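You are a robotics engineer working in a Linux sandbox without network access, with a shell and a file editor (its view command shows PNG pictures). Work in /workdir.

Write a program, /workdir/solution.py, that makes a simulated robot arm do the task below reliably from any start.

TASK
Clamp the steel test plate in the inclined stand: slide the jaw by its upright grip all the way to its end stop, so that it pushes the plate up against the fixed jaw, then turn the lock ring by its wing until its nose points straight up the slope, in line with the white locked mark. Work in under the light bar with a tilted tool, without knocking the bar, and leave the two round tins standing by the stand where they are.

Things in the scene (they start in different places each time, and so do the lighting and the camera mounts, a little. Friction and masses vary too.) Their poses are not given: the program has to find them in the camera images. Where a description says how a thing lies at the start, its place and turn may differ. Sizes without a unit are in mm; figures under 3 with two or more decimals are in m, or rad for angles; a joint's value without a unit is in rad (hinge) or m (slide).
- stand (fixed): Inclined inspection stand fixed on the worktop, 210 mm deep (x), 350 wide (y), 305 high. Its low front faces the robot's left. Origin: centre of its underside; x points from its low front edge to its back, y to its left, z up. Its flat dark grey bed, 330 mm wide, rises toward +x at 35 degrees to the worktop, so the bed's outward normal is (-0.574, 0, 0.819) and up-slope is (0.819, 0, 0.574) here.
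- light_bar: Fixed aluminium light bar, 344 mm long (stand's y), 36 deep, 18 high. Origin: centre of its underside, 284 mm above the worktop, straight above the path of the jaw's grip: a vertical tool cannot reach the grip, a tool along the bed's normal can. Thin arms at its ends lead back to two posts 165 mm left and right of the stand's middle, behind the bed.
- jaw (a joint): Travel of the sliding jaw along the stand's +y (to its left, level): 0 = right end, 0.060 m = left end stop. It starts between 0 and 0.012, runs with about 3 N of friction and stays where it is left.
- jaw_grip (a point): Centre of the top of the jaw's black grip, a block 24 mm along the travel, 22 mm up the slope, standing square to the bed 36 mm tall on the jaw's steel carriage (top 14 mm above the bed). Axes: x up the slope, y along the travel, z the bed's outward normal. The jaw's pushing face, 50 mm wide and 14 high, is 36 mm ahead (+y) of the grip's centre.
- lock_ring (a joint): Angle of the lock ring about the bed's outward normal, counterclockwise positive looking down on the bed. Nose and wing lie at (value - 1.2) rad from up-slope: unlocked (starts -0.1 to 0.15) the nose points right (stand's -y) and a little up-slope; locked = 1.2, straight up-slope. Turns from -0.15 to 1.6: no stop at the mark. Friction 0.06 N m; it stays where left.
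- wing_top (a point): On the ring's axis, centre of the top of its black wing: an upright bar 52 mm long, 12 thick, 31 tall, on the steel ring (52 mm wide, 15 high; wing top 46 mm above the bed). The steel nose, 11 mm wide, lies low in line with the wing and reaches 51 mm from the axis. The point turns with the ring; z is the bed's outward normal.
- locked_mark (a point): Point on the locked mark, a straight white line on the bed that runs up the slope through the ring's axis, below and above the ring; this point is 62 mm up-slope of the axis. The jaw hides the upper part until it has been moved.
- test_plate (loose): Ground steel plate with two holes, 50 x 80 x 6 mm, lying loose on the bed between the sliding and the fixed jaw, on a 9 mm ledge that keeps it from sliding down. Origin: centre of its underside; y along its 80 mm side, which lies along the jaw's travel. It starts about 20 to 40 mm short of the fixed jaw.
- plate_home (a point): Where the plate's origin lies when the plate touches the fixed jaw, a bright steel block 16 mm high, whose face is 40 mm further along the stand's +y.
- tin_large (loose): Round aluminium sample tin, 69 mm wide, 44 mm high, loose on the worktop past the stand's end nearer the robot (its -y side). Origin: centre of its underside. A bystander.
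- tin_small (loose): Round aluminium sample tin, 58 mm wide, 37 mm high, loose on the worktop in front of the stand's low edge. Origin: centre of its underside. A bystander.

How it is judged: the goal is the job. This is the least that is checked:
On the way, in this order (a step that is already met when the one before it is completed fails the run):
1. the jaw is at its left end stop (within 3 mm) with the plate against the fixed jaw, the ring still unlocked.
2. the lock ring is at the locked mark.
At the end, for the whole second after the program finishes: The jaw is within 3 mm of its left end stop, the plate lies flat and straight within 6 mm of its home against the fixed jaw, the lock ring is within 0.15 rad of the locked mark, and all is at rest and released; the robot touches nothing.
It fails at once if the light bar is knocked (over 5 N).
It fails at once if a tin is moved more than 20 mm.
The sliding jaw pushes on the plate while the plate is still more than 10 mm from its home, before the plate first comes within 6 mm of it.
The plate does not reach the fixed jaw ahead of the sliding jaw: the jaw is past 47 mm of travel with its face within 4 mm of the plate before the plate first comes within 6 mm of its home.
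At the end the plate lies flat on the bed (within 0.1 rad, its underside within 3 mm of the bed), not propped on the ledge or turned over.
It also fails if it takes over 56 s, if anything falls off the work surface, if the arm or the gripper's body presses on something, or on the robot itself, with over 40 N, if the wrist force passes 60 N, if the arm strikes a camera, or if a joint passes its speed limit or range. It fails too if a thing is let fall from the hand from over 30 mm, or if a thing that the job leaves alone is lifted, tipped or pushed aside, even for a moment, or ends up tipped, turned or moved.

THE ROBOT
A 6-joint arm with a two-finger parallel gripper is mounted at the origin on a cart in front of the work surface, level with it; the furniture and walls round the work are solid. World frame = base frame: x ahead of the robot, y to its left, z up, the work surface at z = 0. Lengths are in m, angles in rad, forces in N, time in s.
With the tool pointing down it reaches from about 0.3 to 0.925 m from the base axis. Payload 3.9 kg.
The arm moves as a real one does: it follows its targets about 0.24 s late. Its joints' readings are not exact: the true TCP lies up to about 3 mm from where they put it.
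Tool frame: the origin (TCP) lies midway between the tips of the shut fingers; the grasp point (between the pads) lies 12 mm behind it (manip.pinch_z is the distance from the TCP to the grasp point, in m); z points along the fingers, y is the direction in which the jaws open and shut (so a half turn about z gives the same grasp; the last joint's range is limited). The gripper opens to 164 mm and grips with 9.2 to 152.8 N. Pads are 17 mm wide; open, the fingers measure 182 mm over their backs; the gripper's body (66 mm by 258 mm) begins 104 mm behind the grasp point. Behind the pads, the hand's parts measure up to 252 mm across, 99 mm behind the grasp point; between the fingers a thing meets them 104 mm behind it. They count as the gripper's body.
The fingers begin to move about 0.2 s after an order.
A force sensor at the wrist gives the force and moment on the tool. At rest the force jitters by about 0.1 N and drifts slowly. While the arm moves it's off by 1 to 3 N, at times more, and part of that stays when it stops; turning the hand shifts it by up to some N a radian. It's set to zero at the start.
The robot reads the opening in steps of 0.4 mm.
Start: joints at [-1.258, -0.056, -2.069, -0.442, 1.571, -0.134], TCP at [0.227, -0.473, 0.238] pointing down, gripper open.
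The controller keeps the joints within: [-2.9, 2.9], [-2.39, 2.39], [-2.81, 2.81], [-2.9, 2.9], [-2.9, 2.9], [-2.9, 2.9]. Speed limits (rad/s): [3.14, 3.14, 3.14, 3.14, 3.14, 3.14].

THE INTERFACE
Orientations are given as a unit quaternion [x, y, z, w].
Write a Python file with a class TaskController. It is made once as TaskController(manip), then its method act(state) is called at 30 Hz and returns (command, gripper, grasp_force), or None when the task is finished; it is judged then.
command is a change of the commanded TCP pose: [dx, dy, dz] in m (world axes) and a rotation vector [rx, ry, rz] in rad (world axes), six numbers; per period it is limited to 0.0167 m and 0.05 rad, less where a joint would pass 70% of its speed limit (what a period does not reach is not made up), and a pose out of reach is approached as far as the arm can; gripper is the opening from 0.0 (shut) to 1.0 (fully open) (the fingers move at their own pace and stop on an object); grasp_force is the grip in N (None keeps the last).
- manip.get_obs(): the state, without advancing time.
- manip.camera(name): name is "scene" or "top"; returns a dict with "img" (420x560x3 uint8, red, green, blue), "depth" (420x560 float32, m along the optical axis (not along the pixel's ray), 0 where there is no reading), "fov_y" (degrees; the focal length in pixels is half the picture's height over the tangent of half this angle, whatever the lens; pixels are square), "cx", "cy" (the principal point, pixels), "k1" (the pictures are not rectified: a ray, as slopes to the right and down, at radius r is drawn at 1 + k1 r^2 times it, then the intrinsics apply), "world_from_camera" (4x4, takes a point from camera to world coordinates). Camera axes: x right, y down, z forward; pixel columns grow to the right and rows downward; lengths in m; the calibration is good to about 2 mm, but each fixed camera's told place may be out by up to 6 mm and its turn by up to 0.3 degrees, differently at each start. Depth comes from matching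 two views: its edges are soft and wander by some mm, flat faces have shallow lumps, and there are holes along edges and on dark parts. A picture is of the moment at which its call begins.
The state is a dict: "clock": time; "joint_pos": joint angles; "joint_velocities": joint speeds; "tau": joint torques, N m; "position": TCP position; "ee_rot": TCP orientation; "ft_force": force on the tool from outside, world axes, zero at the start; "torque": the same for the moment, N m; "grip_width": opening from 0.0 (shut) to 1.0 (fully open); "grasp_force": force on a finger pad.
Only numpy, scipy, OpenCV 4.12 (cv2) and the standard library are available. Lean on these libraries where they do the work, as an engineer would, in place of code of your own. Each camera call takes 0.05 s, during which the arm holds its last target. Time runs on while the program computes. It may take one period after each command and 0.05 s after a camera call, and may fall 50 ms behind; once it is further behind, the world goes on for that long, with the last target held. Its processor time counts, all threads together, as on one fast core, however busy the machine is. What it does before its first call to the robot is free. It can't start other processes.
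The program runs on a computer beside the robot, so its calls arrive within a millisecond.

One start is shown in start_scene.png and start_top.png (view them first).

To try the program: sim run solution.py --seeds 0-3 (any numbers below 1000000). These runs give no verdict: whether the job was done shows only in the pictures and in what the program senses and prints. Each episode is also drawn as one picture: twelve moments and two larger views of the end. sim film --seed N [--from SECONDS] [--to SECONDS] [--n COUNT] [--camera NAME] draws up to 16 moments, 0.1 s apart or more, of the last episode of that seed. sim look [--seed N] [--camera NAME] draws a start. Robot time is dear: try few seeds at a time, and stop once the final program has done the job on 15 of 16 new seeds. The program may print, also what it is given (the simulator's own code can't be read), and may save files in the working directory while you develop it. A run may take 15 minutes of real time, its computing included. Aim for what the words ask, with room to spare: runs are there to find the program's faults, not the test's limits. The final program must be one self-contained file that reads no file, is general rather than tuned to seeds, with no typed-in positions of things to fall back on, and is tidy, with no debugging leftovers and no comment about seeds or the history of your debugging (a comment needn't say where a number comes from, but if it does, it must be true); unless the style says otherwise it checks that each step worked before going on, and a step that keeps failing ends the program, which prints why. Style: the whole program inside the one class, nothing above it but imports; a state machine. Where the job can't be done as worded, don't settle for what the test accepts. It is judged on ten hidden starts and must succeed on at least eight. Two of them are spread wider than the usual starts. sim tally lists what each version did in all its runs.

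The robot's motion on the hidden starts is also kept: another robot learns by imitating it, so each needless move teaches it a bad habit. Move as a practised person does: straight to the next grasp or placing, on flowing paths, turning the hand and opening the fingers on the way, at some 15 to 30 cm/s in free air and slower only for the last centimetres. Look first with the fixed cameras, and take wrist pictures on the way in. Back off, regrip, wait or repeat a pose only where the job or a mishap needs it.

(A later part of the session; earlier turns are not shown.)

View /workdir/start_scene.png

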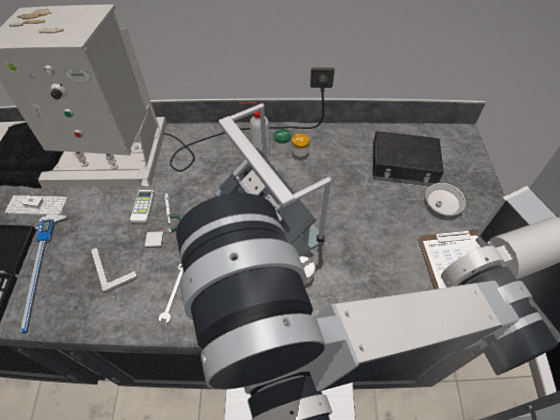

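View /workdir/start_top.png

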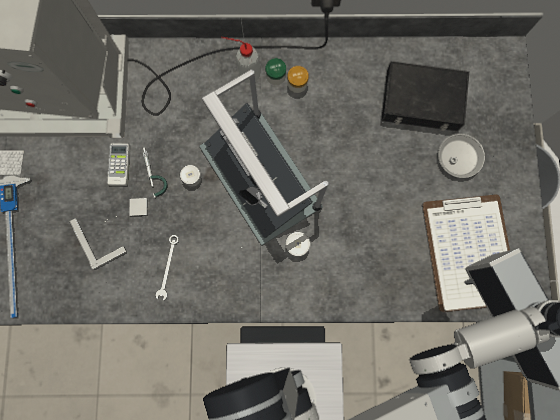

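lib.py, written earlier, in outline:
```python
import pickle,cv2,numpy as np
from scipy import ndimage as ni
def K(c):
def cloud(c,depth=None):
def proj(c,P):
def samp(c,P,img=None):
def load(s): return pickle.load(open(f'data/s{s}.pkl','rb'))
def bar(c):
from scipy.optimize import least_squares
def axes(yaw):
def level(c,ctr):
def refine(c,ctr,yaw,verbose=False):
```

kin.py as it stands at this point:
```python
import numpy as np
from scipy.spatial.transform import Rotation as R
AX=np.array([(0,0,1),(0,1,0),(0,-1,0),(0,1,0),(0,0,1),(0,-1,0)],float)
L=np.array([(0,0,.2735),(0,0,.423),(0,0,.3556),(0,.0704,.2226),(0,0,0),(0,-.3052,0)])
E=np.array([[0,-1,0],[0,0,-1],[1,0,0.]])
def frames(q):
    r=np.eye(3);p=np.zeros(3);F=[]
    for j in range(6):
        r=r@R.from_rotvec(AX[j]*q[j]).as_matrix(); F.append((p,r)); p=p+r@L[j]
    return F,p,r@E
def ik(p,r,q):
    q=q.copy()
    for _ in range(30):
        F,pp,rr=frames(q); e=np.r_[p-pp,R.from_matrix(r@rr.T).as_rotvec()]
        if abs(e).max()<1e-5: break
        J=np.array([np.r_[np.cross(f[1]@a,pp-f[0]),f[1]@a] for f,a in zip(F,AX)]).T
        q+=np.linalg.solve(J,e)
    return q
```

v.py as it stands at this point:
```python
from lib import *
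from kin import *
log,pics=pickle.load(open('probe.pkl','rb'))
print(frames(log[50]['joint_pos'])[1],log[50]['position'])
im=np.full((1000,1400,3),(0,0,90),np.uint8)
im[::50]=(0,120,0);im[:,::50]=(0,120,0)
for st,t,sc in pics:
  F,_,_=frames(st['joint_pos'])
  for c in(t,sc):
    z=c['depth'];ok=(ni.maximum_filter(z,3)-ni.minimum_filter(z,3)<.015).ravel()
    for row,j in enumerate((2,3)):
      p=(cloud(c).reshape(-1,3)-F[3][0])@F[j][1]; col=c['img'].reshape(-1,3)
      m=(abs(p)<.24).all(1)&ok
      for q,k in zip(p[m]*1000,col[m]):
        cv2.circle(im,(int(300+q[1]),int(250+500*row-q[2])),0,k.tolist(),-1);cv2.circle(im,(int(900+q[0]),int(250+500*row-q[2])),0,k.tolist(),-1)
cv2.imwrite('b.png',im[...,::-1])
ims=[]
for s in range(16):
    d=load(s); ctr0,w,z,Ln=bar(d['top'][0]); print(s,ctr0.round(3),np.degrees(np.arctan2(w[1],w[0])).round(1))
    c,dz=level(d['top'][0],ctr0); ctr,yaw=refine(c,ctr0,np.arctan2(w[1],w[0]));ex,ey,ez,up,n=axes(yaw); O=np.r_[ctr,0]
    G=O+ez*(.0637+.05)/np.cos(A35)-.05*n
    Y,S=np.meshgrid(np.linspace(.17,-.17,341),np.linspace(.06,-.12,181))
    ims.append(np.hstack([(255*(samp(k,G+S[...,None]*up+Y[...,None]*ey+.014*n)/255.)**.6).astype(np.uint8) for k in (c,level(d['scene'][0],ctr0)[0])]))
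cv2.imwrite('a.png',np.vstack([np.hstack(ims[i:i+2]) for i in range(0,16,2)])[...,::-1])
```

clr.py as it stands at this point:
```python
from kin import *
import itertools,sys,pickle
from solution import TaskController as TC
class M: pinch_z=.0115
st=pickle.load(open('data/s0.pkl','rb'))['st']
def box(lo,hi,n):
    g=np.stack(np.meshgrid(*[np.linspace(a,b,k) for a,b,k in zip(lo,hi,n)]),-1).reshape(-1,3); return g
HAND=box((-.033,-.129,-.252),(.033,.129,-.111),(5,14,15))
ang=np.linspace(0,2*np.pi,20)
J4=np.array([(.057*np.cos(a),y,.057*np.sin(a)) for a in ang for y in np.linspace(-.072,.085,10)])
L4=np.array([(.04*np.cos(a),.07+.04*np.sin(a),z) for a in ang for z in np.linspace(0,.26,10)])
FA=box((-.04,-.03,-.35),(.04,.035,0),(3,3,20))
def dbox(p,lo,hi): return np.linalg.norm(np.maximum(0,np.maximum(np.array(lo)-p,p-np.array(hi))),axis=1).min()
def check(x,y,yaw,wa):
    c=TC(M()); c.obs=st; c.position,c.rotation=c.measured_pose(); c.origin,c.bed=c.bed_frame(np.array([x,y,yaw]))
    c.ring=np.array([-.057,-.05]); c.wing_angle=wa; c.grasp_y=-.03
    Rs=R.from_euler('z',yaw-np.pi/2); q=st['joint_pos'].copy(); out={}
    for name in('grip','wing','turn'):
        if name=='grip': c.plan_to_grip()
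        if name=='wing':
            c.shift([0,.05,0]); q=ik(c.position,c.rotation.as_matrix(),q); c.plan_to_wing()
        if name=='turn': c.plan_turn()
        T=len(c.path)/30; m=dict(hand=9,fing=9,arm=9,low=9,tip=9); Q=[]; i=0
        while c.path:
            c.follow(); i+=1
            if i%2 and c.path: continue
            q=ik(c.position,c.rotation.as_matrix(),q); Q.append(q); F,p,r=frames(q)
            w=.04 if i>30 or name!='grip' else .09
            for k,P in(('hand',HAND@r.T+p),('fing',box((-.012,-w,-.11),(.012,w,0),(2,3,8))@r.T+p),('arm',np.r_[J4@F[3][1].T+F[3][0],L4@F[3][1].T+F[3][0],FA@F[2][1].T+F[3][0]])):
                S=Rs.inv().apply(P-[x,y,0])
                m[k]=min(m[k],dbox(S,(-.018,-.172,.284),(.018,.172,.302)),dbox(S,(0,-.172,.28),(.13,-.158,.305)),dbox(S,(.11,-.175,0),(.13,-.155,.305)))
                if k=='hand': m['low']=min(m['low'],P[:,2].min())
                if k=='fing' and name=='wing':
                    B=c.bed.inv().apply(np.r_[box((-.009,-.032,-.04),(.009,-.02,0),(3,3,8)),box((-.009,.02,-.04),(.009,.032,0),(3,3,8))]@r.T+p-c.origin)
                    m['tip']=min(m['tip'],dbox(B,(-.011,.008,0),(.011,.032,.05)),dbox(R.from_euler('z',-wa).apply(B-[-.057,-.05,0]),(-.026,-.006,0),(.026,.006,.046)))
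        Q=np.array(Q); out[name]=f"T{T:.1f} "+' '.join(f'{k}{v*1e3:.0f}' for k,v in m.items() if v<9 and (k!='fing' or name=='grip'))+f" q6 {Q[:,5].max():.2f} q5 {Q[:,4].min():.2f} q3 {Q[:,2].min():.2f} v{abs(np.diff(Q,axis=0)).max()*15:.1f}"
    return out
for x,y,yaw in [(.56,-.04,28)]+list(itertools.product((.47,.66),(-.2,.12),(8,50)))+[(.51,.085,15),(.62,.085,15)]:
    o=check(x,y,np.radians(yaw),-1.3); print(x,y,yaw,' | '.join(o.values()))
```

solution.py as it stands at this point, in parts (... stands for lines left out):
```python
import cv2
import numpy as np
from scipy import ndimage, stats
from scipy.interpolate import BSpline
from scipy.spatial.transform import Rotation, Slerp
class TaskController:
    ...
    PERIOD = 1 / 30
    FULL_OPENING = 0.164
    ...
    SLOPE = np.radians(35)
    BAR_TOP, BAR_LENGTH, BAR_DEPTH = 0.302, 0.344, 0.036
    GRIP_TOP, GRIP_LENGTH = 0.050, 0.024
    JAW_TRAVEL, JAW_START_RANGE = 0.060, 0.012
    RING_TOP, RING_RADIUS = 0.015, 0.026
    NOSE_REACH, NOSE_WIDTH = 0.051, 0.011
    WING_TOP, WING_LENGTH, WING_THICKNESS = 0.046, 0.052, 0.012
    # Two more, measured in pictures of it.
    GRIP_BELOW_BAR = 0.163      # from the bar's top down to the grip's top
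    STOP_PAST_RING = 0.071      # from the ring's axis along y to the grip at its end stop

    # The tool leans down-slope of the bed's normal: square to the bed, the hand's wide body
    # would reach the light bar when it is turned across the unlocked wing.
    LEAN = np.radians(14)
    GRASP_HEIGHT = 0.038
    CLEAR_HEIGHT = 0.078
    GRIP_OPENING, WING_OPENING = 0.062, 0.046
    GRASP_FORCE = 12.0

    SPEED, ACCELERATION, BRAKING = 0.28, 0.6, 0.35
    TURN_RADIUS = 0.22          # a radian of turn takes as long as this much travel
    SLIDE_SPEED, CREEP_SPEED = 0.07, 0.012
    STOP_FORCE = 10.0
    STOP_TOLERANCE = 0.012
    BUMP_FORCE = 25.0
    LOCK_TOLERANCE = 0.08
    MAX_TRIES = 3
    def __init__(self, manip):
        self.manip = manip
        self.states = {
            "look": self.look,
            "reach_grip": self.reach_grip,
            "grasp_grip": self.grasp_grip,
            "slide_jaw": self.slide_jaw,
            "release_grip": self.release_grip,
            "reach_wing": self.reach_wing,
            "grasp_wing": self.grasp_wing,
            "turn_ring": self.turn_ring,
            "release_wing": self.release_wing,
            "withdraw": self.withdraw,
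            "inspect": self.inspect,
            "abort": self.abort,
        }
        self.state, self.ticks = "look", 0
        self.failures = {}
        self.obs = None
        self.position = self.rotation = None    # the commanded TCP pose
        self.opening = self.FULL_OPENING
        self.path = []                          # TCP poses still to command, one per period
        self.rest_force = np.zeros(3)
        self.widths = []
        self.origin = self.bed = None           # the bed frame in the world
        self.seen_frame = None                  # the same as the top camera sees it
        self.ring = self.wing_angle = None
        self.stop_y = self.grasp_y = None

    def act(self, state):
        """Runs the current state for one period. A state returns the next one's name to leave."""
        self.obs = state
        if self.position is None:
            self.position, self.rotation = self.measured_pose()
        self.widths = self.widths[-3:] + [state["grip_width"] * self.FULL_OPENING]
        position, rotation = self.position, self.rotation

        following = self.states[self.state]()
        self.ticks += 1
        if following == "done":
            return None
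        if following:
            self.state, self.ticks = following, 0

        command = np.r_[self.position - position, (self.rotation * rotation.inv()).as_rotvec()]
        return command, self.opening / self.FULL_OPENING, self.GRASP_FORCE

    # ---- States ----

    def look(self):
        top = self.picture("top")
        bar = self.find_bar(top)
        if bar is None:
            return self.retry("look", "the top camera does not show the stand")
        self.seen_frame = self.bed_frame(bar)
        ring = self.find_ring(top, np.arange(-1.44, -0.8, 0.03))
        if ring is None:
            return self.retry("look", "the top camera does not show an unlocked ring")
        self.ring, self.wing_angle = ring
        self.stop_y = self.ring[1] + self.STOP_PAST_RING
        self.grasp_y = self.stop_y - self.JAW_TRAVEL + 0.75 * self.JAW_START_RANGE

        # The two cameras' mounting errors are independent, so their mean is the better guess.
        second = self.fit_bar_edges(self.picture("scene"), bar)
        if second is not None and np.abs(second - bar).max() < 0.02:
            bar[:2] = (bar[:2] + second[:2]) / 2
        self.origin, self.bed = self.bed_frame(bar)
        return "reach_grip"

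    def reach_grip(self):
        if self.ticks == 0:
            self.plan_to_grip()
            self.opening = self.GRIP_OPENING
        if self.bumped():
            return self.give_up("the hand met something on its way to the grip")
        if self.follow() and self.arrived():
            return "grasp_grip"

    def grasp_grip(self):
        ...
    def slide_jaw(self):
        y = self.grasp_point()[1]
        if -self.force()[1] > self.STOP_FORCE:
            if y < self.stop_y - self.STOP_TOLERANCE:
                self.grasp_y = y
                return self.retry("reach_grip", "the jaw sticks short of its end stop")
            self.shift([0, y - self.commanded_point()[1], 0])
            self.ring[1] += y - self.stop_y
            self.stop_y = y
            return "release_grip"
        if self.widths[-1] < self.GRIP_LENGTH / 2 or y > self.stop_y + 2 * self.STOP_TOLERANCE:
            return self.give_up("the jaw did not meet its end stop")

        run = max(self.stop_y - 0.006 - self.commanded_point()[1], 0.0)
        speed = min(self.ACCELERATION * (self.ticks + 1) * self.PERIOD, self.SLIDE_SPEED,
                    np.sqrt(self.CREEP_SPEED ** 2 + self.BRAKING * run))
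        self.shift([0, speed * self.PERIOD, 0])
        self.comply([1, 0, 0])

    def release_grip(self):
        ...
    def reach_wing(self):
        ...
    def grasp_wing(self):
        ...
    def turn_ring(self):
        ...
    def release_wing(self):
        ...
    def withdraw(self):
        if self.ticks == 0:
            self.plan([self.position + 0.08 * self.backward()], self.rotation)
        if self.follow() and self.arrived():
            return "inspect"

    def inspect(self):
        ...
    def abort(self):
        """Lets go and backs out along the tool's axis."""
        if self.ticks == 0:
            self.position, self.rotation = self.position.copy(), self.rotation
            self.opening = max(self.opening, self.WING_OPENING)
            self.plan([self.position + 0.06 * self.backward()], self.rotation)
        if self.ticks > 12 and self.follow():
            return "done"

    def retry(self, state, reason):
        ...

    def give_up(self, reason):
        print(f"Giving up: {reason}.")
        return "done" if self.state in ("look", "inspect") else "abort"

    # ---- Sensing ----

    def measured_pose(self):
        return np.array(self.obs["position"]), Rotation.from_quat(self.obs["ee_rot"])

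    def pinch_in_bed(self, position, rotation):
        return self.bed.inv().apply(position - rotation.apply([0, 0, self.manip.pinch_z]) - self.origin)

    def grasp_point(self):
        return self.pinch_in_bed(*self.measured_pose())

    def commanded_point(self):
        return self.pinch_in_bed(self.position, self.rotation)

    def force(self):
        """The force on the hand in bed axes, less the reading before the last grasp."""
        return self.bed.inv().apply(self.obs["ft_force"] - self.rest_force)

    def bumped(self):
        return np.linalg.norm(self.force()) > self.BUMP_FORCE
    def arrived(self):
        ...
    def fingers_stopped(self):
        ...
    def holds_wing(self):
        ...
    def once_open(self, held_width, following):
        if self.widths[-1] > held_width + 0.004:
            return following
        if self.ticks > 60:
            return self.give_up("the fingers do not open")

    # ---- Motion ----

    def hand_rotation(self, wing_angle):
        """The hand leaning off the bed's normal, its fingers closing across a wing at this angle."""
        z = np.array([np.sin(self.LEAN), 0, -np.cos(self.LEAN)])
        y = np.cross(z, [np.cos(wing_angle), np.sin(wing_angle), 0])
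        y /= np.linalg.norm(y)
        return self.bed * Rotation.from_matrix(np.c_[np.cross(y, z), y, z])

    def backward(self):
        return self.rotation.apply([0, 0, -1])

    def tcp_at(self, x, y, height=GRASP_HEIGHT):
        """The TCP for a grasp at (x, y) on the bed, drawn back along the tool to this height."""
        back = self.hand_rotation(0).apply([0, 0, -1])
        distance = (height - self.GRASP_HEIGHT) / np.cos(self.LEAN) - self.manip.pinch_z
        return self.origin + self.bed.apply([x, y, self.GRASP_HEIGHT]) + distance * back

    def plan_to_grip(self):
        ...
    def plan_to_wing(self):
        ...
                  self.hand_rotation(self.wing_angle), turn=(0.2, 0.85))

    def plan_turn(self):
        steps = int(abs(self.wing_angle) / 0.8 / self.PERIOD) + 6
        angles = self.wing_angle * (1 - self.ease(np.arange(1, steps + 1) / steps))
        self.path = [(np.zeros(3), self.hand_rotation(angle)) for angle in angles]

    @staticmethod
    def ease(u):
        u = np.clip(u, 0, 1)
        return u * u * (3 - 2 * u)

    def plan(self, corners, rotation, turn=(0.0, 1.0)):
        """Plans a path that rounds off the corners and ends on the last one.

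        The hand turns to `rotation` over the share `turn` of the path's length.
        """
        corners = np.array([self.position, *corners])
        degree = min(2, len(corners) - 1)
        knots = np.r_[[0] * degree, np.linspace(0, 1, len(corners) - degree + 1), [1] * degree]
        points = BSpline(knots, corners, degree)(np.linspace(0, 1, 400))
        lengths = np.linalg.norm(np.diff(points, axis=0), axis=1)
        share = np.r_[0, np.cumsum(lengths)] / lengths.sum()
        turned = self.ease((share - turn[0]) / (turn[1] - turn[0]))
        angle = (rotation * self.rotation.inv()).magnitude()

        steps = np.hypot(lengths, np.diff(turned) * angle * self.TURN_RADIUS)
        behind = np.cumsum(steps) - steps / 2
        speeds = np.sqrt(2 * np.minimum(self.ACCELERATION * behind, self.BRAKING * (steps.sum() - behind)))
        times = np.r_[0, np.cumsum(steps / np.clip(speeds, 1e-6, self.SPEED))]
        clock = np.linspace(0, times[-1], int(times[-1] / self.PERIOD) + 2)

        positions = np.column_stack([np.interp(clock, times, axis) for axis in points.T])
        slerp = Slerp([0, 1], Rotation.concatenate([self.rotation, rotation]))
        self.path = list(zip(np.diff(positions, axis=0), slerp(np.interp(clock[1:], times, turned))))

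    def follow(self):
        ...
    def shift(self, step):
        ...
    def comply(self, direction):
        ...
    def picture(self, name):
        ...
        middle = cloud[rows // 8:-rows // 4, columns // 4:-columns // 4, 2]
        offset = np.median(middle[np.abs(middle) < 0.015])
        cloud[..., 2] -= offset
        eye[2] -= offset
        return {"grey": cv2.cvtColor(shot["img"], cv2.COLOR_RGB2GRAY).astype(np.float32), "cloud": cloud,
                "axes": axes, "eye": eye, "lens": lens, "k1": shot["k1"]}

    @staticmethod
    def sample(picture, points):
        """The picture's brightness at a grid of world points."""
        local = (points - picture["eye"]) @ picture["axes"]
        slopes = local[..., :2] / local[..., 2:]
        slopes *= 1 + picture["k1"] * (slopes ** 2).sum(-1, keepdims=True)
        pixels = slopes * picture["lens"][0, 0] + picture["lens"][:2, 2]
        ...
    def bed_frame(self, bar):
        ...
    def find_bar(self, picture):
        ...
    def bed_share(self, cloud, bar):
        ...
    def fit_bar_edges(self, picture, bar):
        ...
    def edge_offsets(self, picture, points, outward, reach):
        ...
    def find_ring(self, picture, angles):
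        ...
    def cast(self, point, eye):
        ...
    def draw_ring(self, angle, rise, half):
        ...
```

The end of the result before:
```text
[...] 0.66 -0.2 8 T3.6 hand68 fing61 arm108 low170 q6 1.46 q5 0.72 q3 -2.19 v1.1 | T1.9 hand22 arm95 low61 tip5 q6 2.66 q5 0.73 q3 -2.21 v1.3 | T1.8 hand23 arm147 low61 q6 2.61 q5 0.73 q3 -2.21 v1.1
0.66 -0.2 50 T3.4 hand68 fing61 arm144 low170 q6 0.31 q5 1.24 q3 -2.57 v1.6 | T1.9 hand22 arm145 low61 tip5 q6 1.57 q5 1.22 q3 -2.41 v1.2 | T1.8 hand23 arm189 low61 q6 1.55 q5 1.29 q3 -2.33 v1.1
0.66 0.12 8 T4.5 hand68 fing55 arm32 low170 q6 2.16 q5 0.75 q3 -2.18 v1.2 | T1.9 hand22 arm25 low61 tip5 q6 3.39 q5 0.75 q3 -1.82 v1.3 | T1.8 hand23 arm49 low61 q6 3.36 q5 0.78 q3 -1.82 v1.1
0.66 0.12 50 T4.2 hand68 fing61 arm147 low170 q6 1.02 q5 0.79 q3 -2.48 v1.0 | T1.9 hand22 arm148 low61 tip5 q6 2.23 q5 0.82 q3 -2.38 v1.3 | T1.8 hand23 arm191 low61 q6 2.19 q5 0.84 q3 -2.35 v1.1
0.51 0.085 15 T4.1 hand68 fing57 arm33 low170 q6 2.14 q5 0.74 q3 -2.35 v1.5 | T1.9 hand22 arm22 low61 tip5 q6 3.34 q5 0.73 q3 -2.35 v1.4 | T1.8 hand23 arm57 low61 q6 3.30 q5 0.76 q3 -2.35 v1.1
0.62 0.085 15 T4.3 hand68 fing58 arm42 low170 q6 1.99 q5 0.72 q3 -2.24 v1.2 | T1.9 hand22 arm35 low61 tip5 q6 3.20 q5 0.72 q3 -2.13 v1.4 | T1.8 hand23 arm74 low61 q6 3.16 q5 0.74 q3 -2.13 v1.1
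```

```bash
cd /workdir; cat > scan.py <<'E'
exec(open('clr.py').read().split('def check')[0])
def pose(x,y,yaw,pt,wa,al,be,flip=1):
    c=TC(M()); o,bed=c.bed_frame(np.array([x,y,yaw]))
    z=np.array([np.tan(al),-np.tan(be),-1]); z/=np.linalg.norm(z); yy=flip*np.cross(z,[np.cos(wa),np.sin(wa),0]); yy/=np.linalg.norm(yy)
    r=bed.as_matrix()@np.c_[np.cross(yy,z),yy,z]; p=o+bed.apply(pt)+r[:,2]*.0115
    q=np.array([0.2,0,-2.2,-.3,1,1.5]); F,p0,r0=frames(q); rv=R.from_matrix(r@r0.T).as_rotvec()
    try:
      for u in np.linspace(0,1,6)[1:]: q=ik(p0+(p-p0)*u,R.from_rotvec(rv*u).as_matrix()@r0,q)
    except Exception: return 'x'
    F,p,r=frames(q); Rs=R.from_euler('z',yaw-np.pi/2); d=[]
    for P in(HAND@r.T+p,np.r_[J4@F[3][1].T+F[3][0],L4@F[3][1].T+F[3][0],FA@F[2][1].T+F[3][0]]):
        S=Rs.inv().apply(P-[x,y,0]); d.append(min(dbox(S,(-.018,-.172,.284),(.018,.172,.302)),dbox(S,(0,-.172,.28),(.13,-.158,.305))))
    if abs(q).max()>5: return '--------------------------'
    return f"h{d[0]*1e3:2.0f} a{d[1]*1e3:3.0f} q3{q[2]:.2f} q4{q[3]:5.2f} q6{q[5]:5.2f}"
C=[(.5,-.17,45),(.48,-.2,50),(.5,.09,45),(.5,-.17,15),(.5,.09,15),(.56,.13,10)]
print(C)
for name,pt,wa,opts in(('grip',[0,-.03,.038],0,[(-5,0),(0,0),(7,0),(14,0)]),('wingend',[-.057,-.05,.038],0,[(-10,0),(0,0),(14,0)]),('wing',[-.057,-.05,.038],-1.3,[(14,0),(14,10),(14,20),(14,30),(14,-10)]),('wing',[-.057,-.05,.038],-.9,[(7,0),(7,15)]),('wing',[-.057,-.05,.038],-.6,[(0,0)])):
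    for al,be in opts: print(f'{name:7}{wa:5}{al:4}{be:4}',' | '.join(pose(x,y,np.radians(t),pt,wa,np.radians(al),np.radians(be)) for x,y,t in C))
E
python scan.py
```

```text
[(0.5, -0.17, 45), (0.48, -0.2, 50), (0.5, 0.09, 45), (0.5, -0.17, 15), (0.5, 0.09, 15), (0.56, 0.13, 10)]
grip       0  -5   0 h23 a 96 q3-2.68 q4-2.17 q6 0.32 | h23 a 96 q3-2.71 q4-2.26 q6 0.13 | h23 a 99 q3-2.65 q4-1.71 q6 0.97 | h23 a 99 q3-2.59 q4-1.65 q6 0.99 | h23 a 55 q3-2.41 q4-0.97 q6 1.64 | h23 a 57 q3-2.17 q4-0.77 q6 1.78
grip       0   0   0 h35 a107 q3-2.71 q4-2.44 q6 0.32 | h35 a107 q3-2.74 q4-2.55 q6 0.13 | h35 a110 q3-2.67 q4-1.87 q6 0.99 | h35 a107 q3-2.61 q4-1.79 q6 1.01 | h35 a 47 q3-2.41 q4-0.95 q6 1.69 | h35 a 51 q3-2.15 q4-0.73 q6 1.83
grip       0   7   0 h52 a124 q3-2.70 q4-2.78 q6 0.32 | h52 a124 q3-2.73 q4-2.92 q6 0.13 | h52 a119 q3-2.69 q4-2.09 q6 1.02 | h52 a117 q3-2.63 q4-2.00 q6 1.03 | h52 a 37 q3-2.39 q4-0.90 q6 1.78 | h52 a 42 q3-2.11 q4-0.65 q6 1.92
grip       0  14   0 h68 a118 q3-2.65 q4-3.05 q6 0.31 | h68 a 92 q3-2.67 q4-3.19 q6 0.12 | h68 a134 q3-2.69 q4-2.30 q6 1.04 | h68 a131 q3-2.63 q4-2.19 q6 1.05 | h68 a 31 q3-2.36 q4-0.82 q6 1.88 | h68 a 39 q3-2.07 q4-0.54 q6 2.02
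wingend    0 -10   0 h66 a103 q3-2.80 q4-2.28 q6 0.31 | h66 a103 q3-2.83 q4-2.38 q6 0.09 | h66 a107 q3-2.74 q4-1.76 q6 1.01 | h66 a108 q3-2.68 q4-1.69 q6 1.03 | h66 a 52 q3-2.47 q4-1.04 q6 1.69 | h66 a 46 q3-2.22 q4-0.85 q6 1.82
wingend    0   0   0 h92 a139 q3-2.82 q4-2.90 q6 0.32 | h92 a118 q3-2.85 q4-3.06 q6 0.10 | h92 a143 q3-2.78 q4-2.08 q6 1.09 | h92 a143 q3-2.72 q4-1.97 q6 1.10 | h92 a 40 q3-2.44 q4-0.96 q6 1.82 | h92 a 35 q3-2.16 q4-0.74 q6 1.94
wingend    0  14   0 h123 a 51 q3-2.69 q4-3.40 q6 0.31 | h123 a 62 q3-2.70 q4-3.56 q6 0.10 | h123 a169 q3-2.77 q4-2.44 q6 1.17 | h123 a168 q3-2.72 q4-2.31 q6 1.18 | h123 a 53 q3-2.36 q4-0.75 q6 2.02 | h123 a 41 q3-2.06 q4-0.50 q6 2.13
wing    -1.3  14   0 h23 a 51 q3-2.69 q4-3.40 q6 1.62 | h23 a 62 q3-2.70 q4-3.56 q6 1.40 | h23 a169 q3-2.77 q4-2.44 q6 2.48 | h23 a168 q3-2.72 q4-2.31 q6 2.49 | h23 a 53 q3-2.36 q4-0.75 q6 3.33 | h23 a 41 q3-2.06 q4-0.50 q6 3.44
wing    -1.3  14  10 h23 a 89 q3-2.69 q4-3.13 q6 1.76 | h23 a 55 q3-2.69 q4-3.38 q6 1.53 | h23 a144 q3-2.68 q4-1.68 q6 2.69 | h23 a144 q3-2.62 q4-1.60 q6 2.70 | h23 a 61 q3-2.16 q4-0.39 q6 3.43 | h23 a 62 q3-1.85 q4-0.18 q6 3.52
wing    -1.3  14  20 h23 a162 q3-2.69 q4-2.77 q6 1.93 | h23 a 82 q3-2.68 q4-3.12 q6 1.67 | h23 a132 q3-2.50 q4-1.03 q6 2.89 | h23 a131 q3-2.44 q4-0.99 q6 2.89 | h23 a 77 q3-1.96 q4-0.11 q6 3.49 | h23 a 78 q3-1.64 q4 0.09 q6 3.57
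wing    -1.3  14  30 h23 a161 q3-2.67 q4-2.24 q6 2.14 | h23 a143 q3-2.67 q4-2.78 q6 1.83 | h23 a119 q3-2.29 q4-0.53 q6 3.05 | h23 a118 q3-2.22 q4-0.50 q6 3.06 | h23 a 81 q3-1.77 q4 0.14 q6 3.52 | h23 a 82 q3-1.43 q4 0.33 q6 3.59
wing    -1.3  14 -10 h23 a 50 q3-2.69 q4-3.58 q6 1.49 | h23 a 75 q3-2.72 q4-3.65 q6 1.27 | h23 a115 q3-2.77 q4-3.06 q6 2.27 | h23 a139 q3-2.72 q4-2.90 q6 2.28 | h23 a 64 q3-2.54 q4-1.24 q6 3.19 | h23 a 48 q3-2.25 q4-0.89 q6 3.32
wing    -0.9   7   0 h21 a 67 q3-2.78 q4-3.21 q6 1.22 | h21 a 46 q3-2.79 q4-3.38 q6 1.00 | h21 a157 q3-2.79 q4-2.28 q6 2.04 | h21 a155 q3-2.72 q4-2.15 q6 2.05 | h21 a 43 q3-2.40 q4-0.87 q6 2.82 | h21 a 33 q3-2.12 q4-0.63 q6 2.93
wing    -0.9   7  15 h22 a157 q3-2.74 q4-2.70 q6 1.43 | h22 a109 q3-2.76 q4-3.03 q6 1.19 | h22 a124 q3-2.58 q4-1.27 q6 2.28 | h22 a123 q3-2.52 q4-1.22 q6 2.29 | h22 a 62 q3-2.11 q4-0.34 q6 2.92 | h22 a 67 q3-1.81 q4-0.15 q6 3.01
wing    -0.6   0   0 h25 a139 q3-2.82 q4-2.90 q6 0.92 | h25 a118 q3-2.85 q4-3.06 q6 0.70 | h25 a143 q3-2.78 q4-2.08 q6 1.69 | h25 a143 q3-2.72 q4-1.97 q6 1.70 | h25 a 40 q3-2.44 q4-0.96 q6 2.42 | h25 a 35 q3-2.16 q4-0.74 q6 2.54
```

```bash
cd /workdir; cat > v.py <<'E'
from lib import *
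from kin import *
log,pics=pickle.load(open('probe.pkl','rb'))
for s in range(8):
    d=load(s); pics.append((d['st'],d['top'][0],d['scene'][0]))
im=np.full((900,1400,3),(0,0,90),np.uint8)
im[::50]=(0,120,0);im[:,::50]=(0,120,0)
for st,t,sc in pics:
  F,_,_=frames(st['joint_pos'])
  for c in(t,sc):
    z=c['depth'];ok=(ni.maximum_filter(z,3)-ni.minimum_filter(z,3)<.03).ravel()
    W=cloud(c).reshape(-1,3)
    p=(W-F[1][0])@F[1][1]; col=c['img'].reshape(-1,3)
    m=(abs(p[:,:2])<.25).all(1)&ok&(W[:,2]>.02)
    for q,k in zip(p[m]*1000,col[m]):
        cv2.circle(im,(int(300+q[1]),int(600-q[2])),1,k.tolist(),-1);cv2.circle(im,(int(900+q[0]),int(600-q[2])),1,k.tolist(),-1)
cv2.imwrite('b.png',im[...,::-1])
E
python v.py
```

View /workdir/b.png

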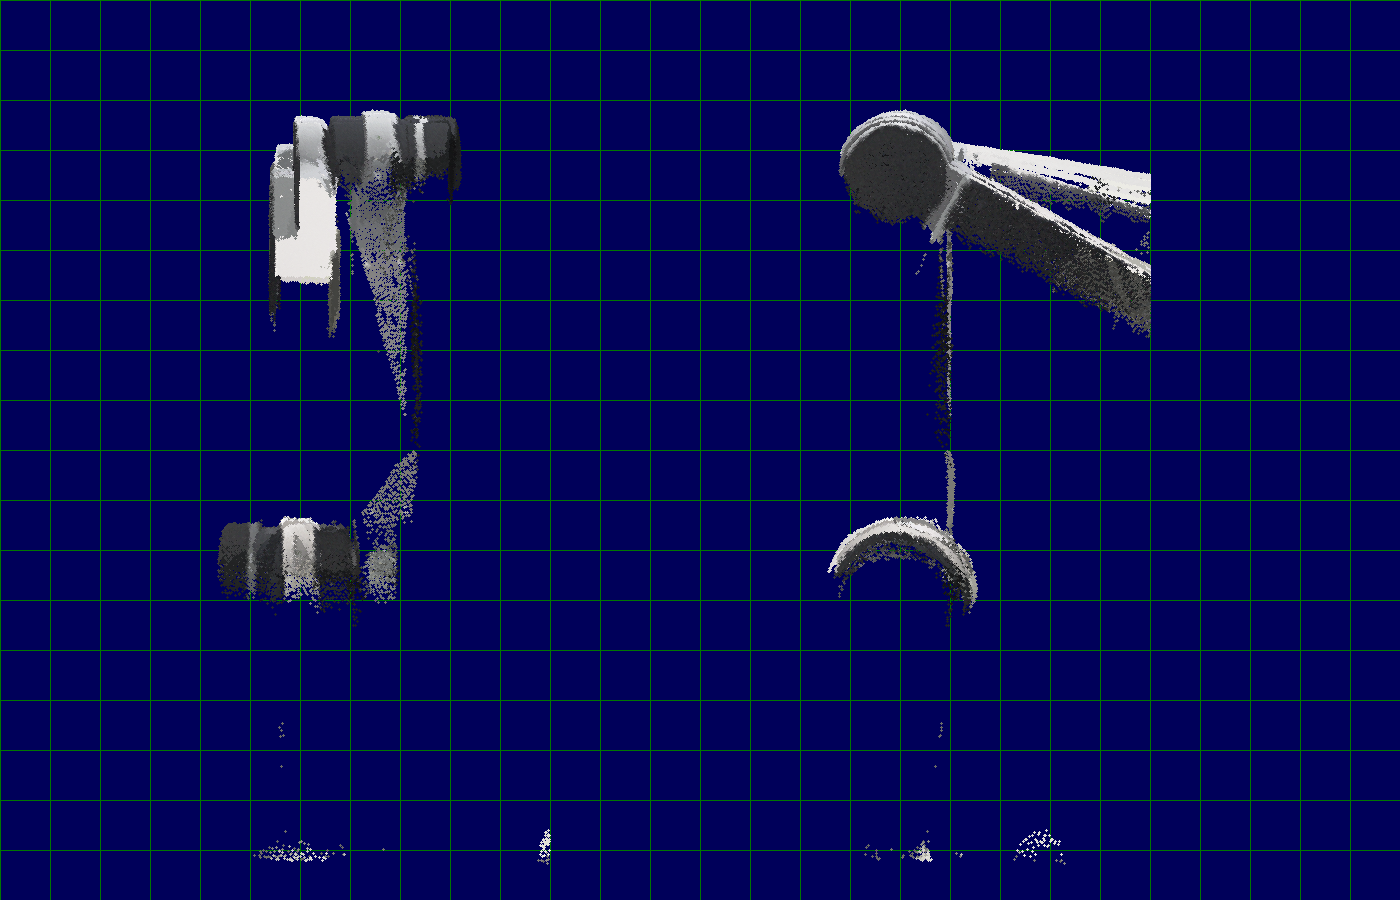

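```bash
cd /workdir; python - <<'E'
s=open('solution.py').read()
def rep(a,b):
    global s
    assert s.count(a)==1,a
    s=s.replace(a,b)
def between(a,b,new):
    global s
    i=s.index(a); j=s.index(b,i); s=s[:i]+new+s[j:]
between("    # The tool leans down-slope","    GRIP_OPENING",'''    # The arm's link lengths, fitted to its joint readings.
    SHOULDER_HEIGHT, UPPER_ARM, FOREARM = 0.2735, 0.423, 0.3556
    WRIST_LINK, WRIST_OFFSET, TOOL_LENGTH = 0.2226, 0.0704, 0.3052

    # How the hand leans off the bed's normal (down-slope, toward +y) on the grip, on the
    # unlocked wing and on the locked wing. Square to the bed, its wide body would reach the
    # light bar when turned across the unlocked wing. Leaning toward +y, away from the robot,
    # gives the arm room when the stand is close.
    ROOMY_LEANS = np.radians([(4, 0), (15, 10), (0, 0)])
    CRAMPED_LEANS = np.radians([(-2, 10), (15, 34), (-6, 20)])
    GRASP_HEIGHT = 0.039
    CLEAR_HEIGHT = 0.088
''')
rep("        self.stop_y = self.grasp_y = None\n","        self.stop_y = self.grasp_y = None\n        self.leans, self.flipped = self.ROOMY_LEANS, False\n")
rep('''self.bed_frame(bar)
        return "reach_grip"''','''self.bed_frame(bar)
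        self.choose_posture()
        return "reach_grip"''')
between("    def hand_rotation","    @staticmethod\n    def ease",'''    def hand_rotation(self, angle, lean):
        """The hand at this lean, its fingers closing across a bar that lies at this angle."""
        z = np.array([np.tan(lean[0]), -np.tan(lean[1]), -1])
        y = np.cross(z, [np.cos(angle), np.sin(angle), 0]) * (-1 if self.flipped else 1)
        axes = np.c_[np.cross(y, z), y, z]
        return self.bed * Rotation.from_matrix(axes / np.linalg.norm(axes, axis=0))

    def grip_rotation(self):
        return self.hand_rotation(0.0, self.leans[0])

    def wing_rotation(self, angle):
        unlocked = np.clip(angle / self.UNLOCKED_ANGLE, 0, 1)
        return self.hand_rotation(angle, unlocked * self.leans[1] + (1 - unlocked) * self.leans[2])

    def tcp_at(self, point, rotation):
        """The TCP's position that puts the grasp point at a point of the bed frame."""
        return self.origin + self.bed.apply(point) + rotation.apply([0, 0, self.manip.pinch_z])

    def joint_angles(self, point, rotation):
        """The elbow's, the wrist link's and the last joint's angle for a grasp at a bed point."""
        _, closing, tool = rotation.as_matrix().T
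        wrist = self.tcp_at(point, rotation) - self.TOOL_LENGTH * tool - [0, 0, self.SHOULDER_HEIGHT]
        heading = np.arctan2(wrist[1], wrist[0]) - np.arcsin(self.WRIST_OFFSET / np.hypot(*wrist[:2]))
        ahead = np.array([np.cos(heading), np.sin(heading), 0])
        link = np.cross(tool, [-ahead[1], ahead[0], 0])
        link /= np.linalg.norm(link)
        reach = wrist - self.WRIST_LINK * link
        out, up = reach @ ahead, reach[2]
        elbow = np.arccos(np.clip((out ** 2 + up ** 2 - self.UPPER_ARM ** 2 - self.FOREARM ** 2)
                                  / (2 * self.UPPER_ARM * self.FOREARM), -1, 1))
        forearm = np.arctan2(out, up) + np.arctan2(self.UPPER_ARM * np.sin(elbow),
                                                   self.FOREARM + self.UPPER_ARM * np.cos(elbow))
        roll = np.arctan2(-closing @ link, closing @ np.cross(link, tool)) if False else \\
            np.arctan2(-closing @ link, closing @ np.cross(tool, link))
        return np.array([-elbow, np.arctan2(link @ ahead, link[2]) - forearm, roll])

    def choose_posture(self):
        """Leans no further than the arm's room asks, and flips the hand if the last joint needs it."""
        grip, wing = [0, self.grasp_y, self.GRASP_HEIGHT], [*self.ring, self.GRASP_HEIGHT]
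        for share in np.linspace(0, 1, 6):
            self.leans = (1 - share) * self.ROOMY_LEANS + share * self.CRAMPED_LEANS
            joints = np.array([self.joint_angles(grip, self.grip_rotation()),
                               self.joint_angles(wing, self.wing_rotation(self.wing_angle)),
                               self.joint_angles(wing, self.wing_rotation(0.0))])
            if (np.abs(joints[:, :2]) < [2.55, 1.7]).all():
                break
        self.flipped = joints[1, 2] % (2 * np.pi) > 2.75

    def plan_to_grip(self):
        """Over the light bar's near end, then down in front of the bar along the bed's normal."""
        rotation = self.grip_rotation()
        entry, above, goal = ([0, self.grasp_y, height] for height in (0.17, self.CLEAR_HEIGHT, self.GRASP_HEIGHT))
        if self.failures.get("reach_grip"):
            self.plan([self.bed_to_world(above), self.bed_to_world(goal)], rotation)
            return
        cruise = self.BAR_TOP + 0.09
        crest = np.r_[self.bed_to_world([0.01, self.grasp_y - 0.03, 0.17])[:2], cruise]
        climb = np.r_[self.position[:2] + 0.12 * (crest[:2] - self.position[:2]), cruise]
        self.plan([climb, crest, *map(self.bed_to_world, (entry, above, goal))], rotation,
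                  turn=(0.0, 0.8), spin=-np.pi if self.flipped else 0.0)

    def plan_to_wing(self):
        """Up off what was held and down on the wing, turning once clear of the light bar."""
        corners = [[*self.commanded_point()[:2], self.CLEAR_HEIGHT], [*self.ring, self.CLEAR_HEIGHT],
                   [*self.ring, self.GRASP_HEIGHT]]
        self.plan(map(self.bed_to_world, corners), self.wing_rotation(self.wing_angle), turn=(0.2, 0.85))

    def plan_withdrawal(self, distance):
        self.plan([self.position + self.bed.apply([0, 0, distance])], self.rotation)

    def plan_turn(self):
        steps = int(abs(self.wing_angle) / 0.75 / self.PERIOD) + 6
        angles = self.wing_angle * (1 - self.ease(np.arange(1, steps + 1) / steps))
        self.path = [(np.zeros(3), self.wing_rotation(angle)) for angle in angles]

''')
# work with the grasp point throughout
rep('''        roll = np.arctan2(-closing @ link, closing @ np.cross(link, tool)) if False else \\
            np.arctan2''','        roll = np.arctan2')
between("    def tcp_at","    def joint_angles",'''    def bed_to_world(self, point):
        return self.origin + self.bed.apply(point)

''')
rep("wrist = self.tcp_at(point, rotation) - self.TOOL_LENGTH * tool - [0, 0, self.SHOULDER_HEIGHT]",
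"wrist = self.bed_to_world(point) - (self.TOOL_LENGTH - self.manip.pinch_z) * tool\n        wrist[2] -= self.SHOULDER_HEIGHT")
between("    def measured_pose","    def force(",'''    def measured_pose(self):
        rotation = Rotation.from_quat(self.obs["ee_rot"])
        return self.obs["position"] - rotation.apply([0, 0, self.manip.pinch_z]), rotation

    def measured_point(self):
        return self.bed.inv().apply(self.measured_pose()[0] - self.origin)

    def commanded_point(self):
        return self.bed.inv().apply(self.position - self.origin)

''')
rep("self.grasp_point()","self.measured_point()")
rep("# the commanded TCP pose","# the commanded pose of the grasp point")
rep("# TCP poses still to command, one per period","# (step, rotation) still to command, one per period")
rep("command = np.r_[self.position - position, (self","tip = [0, 0, self.manip.pinch_z]\n        command = np.r_[self.position + self.rotation.apply(tip) - position - rotation.apply(tip),\n                        (self")
rep("self.plan([self.position + 0.08 * self.backward()], self.rotation)","self.plan_withdrawal(0.08)")
rep("self.plan([self.position + 0.06 * self.backward()], self.rotation)","self.plan_withdrawal(0.05)")
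rep("            self.position, self.rotation = self.position.copy(), self.rotation\n","")
rep("backs out along the tool's axis","backs away from the bed")
rep("turn=(0.0, 1.0)):","turn=(0.0, 1.0), spin=0.0):")
rep("of the path's length.\n","of the path's length, `spin` of it\n        about its own axis (which settles the way round for a half turn).\n")
rep("        angle = (rotation * self.rotation.inv()).magnitude()\n\n        steps = np.hypot(lengths, np.diff(turned) * angle * self.TURN_RADIUS)",
'''        slerp = Slerp([0, 1], Rotation.concatenate([self.rotation, rotation * Rotation.from_euler("z", -spin)]))

        def rotations(part):
            return slerp(part) * Rotation.from_rotvec(np.outer(part, [0, 0, spin]))

        along = rotations(turned)
        steps = np.hypot(lengths, (along[1:] * along[:-1].inv()).magnitude() * self.TURN_RADIUS)''')
rep("        slerp = Slerp([0, 1], Rotation.concatenate([self.rotation, rotation]))\n","")
rep("slerp(np.interp(clock","rotations(np.interp(clock")
rep("    # Two more","    UNLOCKED_ANGLE = -1.2\n    # Two more")
open('solution.py','w').write(s)

s=open('clr.py').read()
rep("c.grasp_y=-.03","c.grasp_y=-.03; c.choose_posture()")
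s=s.replace("ik(c.position,","ik(c.position+c.rotation.apply([0,0,.0115]),")
rep("m=dict(hand=9,","m=dict(self=9,hand=9,")
rep("            w=.04","""            Hh=HAND@r.T+p; A4=np.r_[J4,L4]@F[3][1].T+F[3][0]; al=np.r_[Hh,A4]; U=(al-F[1][0])@F[1][1]; Hf=(Hh-F[3][0])@F[2][1]
            m['self']=min(m['self'],dbox(Hf,(-.037,-.028,-.35),(.037,.038,0)),dbox(np.c_[np.hypot(Hf[:,0],Hf[:,2]),Hf[:,1]],(0,-.07),(.055,.085)),dbox(U,(-.05,.045,0),(.05,.12,.42)),dbox(np.c_[np.hypot(U[:,0],U[:,2]),U[:,1]],(0,-.08),(.08,.1)),dbox(np.c_[np.hypot(al[:,0],al[:,1]),al[:,2]],(0,-1),(.09,.27)))
            w=.04""")
rep("q6 {Q[:,5].max():.2f} q5 {Q[:,4].min():.2f}","q6 {Q[:,5].min():.1f}/{Q[:,5].max():.2f} q4 {Q[:,3].min():.2f}")
rep("    return out","    out['x']=f'{c.flipped} {np.degrees(c.leans[1,1]):.0f} ik{(c.joint_angles(c.commanded_point(),c.rotation)-q[[2,3,5]]).round(2)}'\n    return out")
rep("itertools.product((.47,.66),(-.2,.12),(8,50)))+[(.51,.085,15),(.62,.085,15)]","itertools.product((.48,.65),(-.2,.12),(10,50)))+list(itertools.product((.505,),(-.17,-.04,.09),(15,45)))")
open('clr.py','w').write(s)
E
python clr.py
```

```text
0.56 -0.04 28 T4.8 self41 hand38 fing28 arm96 low183 q6 -2.0/-0.13 q4 -1.53 q3 -2.47 v1.3 | T2.0 self40 hand17 arm80 low57 tip5 q6 -2.0/-0.19 q4 -1.39 q3 -2.40 v1.7 | T1.9 self40 hand24 arm114 low57 q6 -1.9/-0.23 q4 -1.36 q3 -2.49 v1.3 | True 20 ik[0. 0. 0.]
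0.48 -0.2 10 T4.2 self41 hand36 fing24 arm91 low180 q6 -2.0/-0.13 q4 -1.47 q3 -2.55 v1.4 | T2.0 self40 hand13 arm76 low55 tip4 q6 -2.0/-0.09 q4 -1.34 q3 -2.46 v1.7 | T1.9 self41 hand25 arm104 low56 q6 -1.8/-0.12 q4 -1.20 q3 -2.53 v1.4 | True 24 ik[0. 0. 0.]
0.48 -0.2 50 T3.0 self17 hand30 fing26 arm98 low176 q6 -0.1/0.31 q4 -2.27 q3 -2.78 v2.1 | T2.0 self0 hand7 arm100 low53 tip3 q6 0.4/1.94 q4 -2.71 q3 -2.79 v1.5 | T1.9 self12 hand25 arm106 low53 q6 0.4/1.91 q4 -2.64 q3 -2.75 v1.2 | False 34 ik[0. 0. 0.]
0.48 0.12 10 T5.0 self49 hand43 fing31 arm51 low187 q6 -1.2/-0.13 q4 -0.68 q3 -2.31 v1.0 | T1.9 self48 hand22 arm46 low59 tip5 q6 -1.2/0.47 q4 -0.67 q3 -2.20 v1.6 | T1.9 self53 hand25 arm36 low59 q6 -1.1/0.45 q4 -0.74 q3 -2.34 v1.3 | True 10 ik[ 0.  0. -0.]
0.48 0.12 50 T5.2 self42 hand30 fing26 arm91 low176 q6 -2.0/-0.13 q4 -1.35 q3 -2.57 v1.4 | T2.0 self40 hand7 arm81 low53 tip3 q6 -2.0/0.00 q4 -1.22 q3 -2.46 v1.8 | T1.9 self41 hand25 arm101 low53 q6 -1.8/-0.03 q4 -0.93 q3 -2.48 v1.4 | True 34 ik[0. 0. 0.]
0.65 -0.2 10 T4.5 self41 hand43 fing30 arm97 low187 q6 -2.0/-0.13 q4 -1.44 q3 -2.16 v1.0 | T1.9 self40 hand22 arm76 low59 tip5 q6 -2.0/-0.34 q4 -1.31 q3 -2.13 v1.5 | T1.9 self40 hand25 arm127 low59 q6 -1.9/-0.38 q4 -1.45 q3 -2.25 v1.2 | True 10 ik[0. 0. 0.]
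0.65 -0.2 50 T3.3 self84 hand30 fing27 arm98 low176 q6 -0.1/0.43 q4 -1.76 q3 -2.34 v1.2 | T2.0 self38 hand7 arm100 low53 tip3 q6 0.5/1.99 q4 -1.99 q3 -2.32 v1.4 | T1.9 self38 hand25 arm106 low53 q6 0.5/1.96 q4 -1.93 q3 -2.28 v1.1 | False 34 ik[0. 0. 0.]
0.65 0.12 10 T5.1 self43 hand43 fing31 arm42 low187 q6 -1.3/-0.12 q4 -0.68 q3 -2.12 v0.9 | T1.9 self42 hand22 arm29 low59 tip5 q6 -1.4/0.32 q4 -0.62 q3 -1.77 v1.5 | T1.9 self46 hand25 arm37 low59 q6 -1.3/0.30 q4 -0.73 q3 -1.97 v1.3 | True 10 ik[0. 0. 0.]
0.65 0.12 50 T4.1 self44 hand40 fing30 arm116 low185 q6 -0.1/1.00 q4 -1.67 q3 -2.30 v1.0 | T2.0 self39 hand20 arm114 low58 tip5 q6 0.9/2.53 q4 -1.56 q3 -2.29 v1.5 | T1.9 self40 hand24 arm137 low58 q6 1.0/2.50 q4 -1.63 q3 -2.34 v1.2 | False 15 ik[0. 0. 0.]
0.505 -0.17 15 T4.3 self41 hand36 fing26 arm94 low180 q6 -2.0/-0.13 q4 -1.49 q3 -2.52 v1.4 | T2.0 self40 hand13 arm80 low55 tip4 q6 -2.0/-0.12 q4 -1.35 q3 -2.44 v1.7 | T1.9 self40 hand25 arm108 low56 q6 -1.9/-0.16 q4 -1.23 q3 -2.51 v1.4 | True 24 ik[0. 0. 0.]
0.505 -0.17 45 T3.1 self48 hand30 fing27 arm98 low176 q6 -0.1/0.55 q4 -2.05 q3 -2.69 v1.7 | T2.0 self31 hand7 arm100 low53 tip3 q6 0.6/2.28 q4 -2.16 q3 -2.71 v1.6 | T1.9 self38 hand25 arm106 low53 q6 0.6/2.23 q4 -2.00 q3 -2.67 v1.3 | False 34 ik[0. 0. 0.]
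0.505 -0.04 15 T4.6 self41 hand38 fing29 arm55 low183 q6 -1.7/-0.13 q4 -1.19 q3 -2.50 v1.3 | T2.0 self41 hand17 arm40 low57 tip5 q6 -1.7/0.14 q4 -1.10 q3 -2.36 v1.7 | T1.9 self42 hand24 arm66 low57 q6 -1.6/0.11 q4 -1.02 q3 -2.48 v1.3 | True 20 ik[0. 0. 0.]
0.505 -0.04 45 T4.8 self44 hand30 fing25 arm98 low176 q6 -2.3/-0.13 q4 -1.75 q3 -2.65 v1.7 | T2.0 self39 hand7 arm101 low53 tip3 q6 -2.3/-0.34 q4 -1.57 q3 -2.63 v1.8 | T1.9 self39 hand25 arm106 low53 q6 -2.1/-0.38 q4 -1.35 q3 -2.61 v1.4 | True 34 ik[0. 0. 0.]
0.505 0.09 15 T4.9 self41 hand43 fing31 arm42 low187 q6 -1.4/-0.13 q4 -0.92 q3 -2.39 v1.1 | T1.9 self41 hand22 arm24 low59 tip5 q6 -1.4/0.32 q4 -0.89 q3 -2.25 v1.6 | T1.9 self44 hand25 arm40 low59 q6 -1.3/0.29 q4 -0.96 q3 -2.42 v1.3 | True 10 ik[0. 0. 0.]
0.505 0.09 45 T5.1 self42 hand30 fing27 arm88 low176 q6 -2.0/-0.13 q4 -1.31 q3 -2.51 v1.3 | T2.0 self40 hand7 arm79 low53 tip3 q6 -2.0/0.01 q4 -1.18 q3 -2.40 v1.8 | T1.9 self41 hand25 arm99 low53 q6 -1.8/-0.03 q4 -0.90 q3 -2.42 v1.4 | True 34 ik[0. 0. 0.]
```

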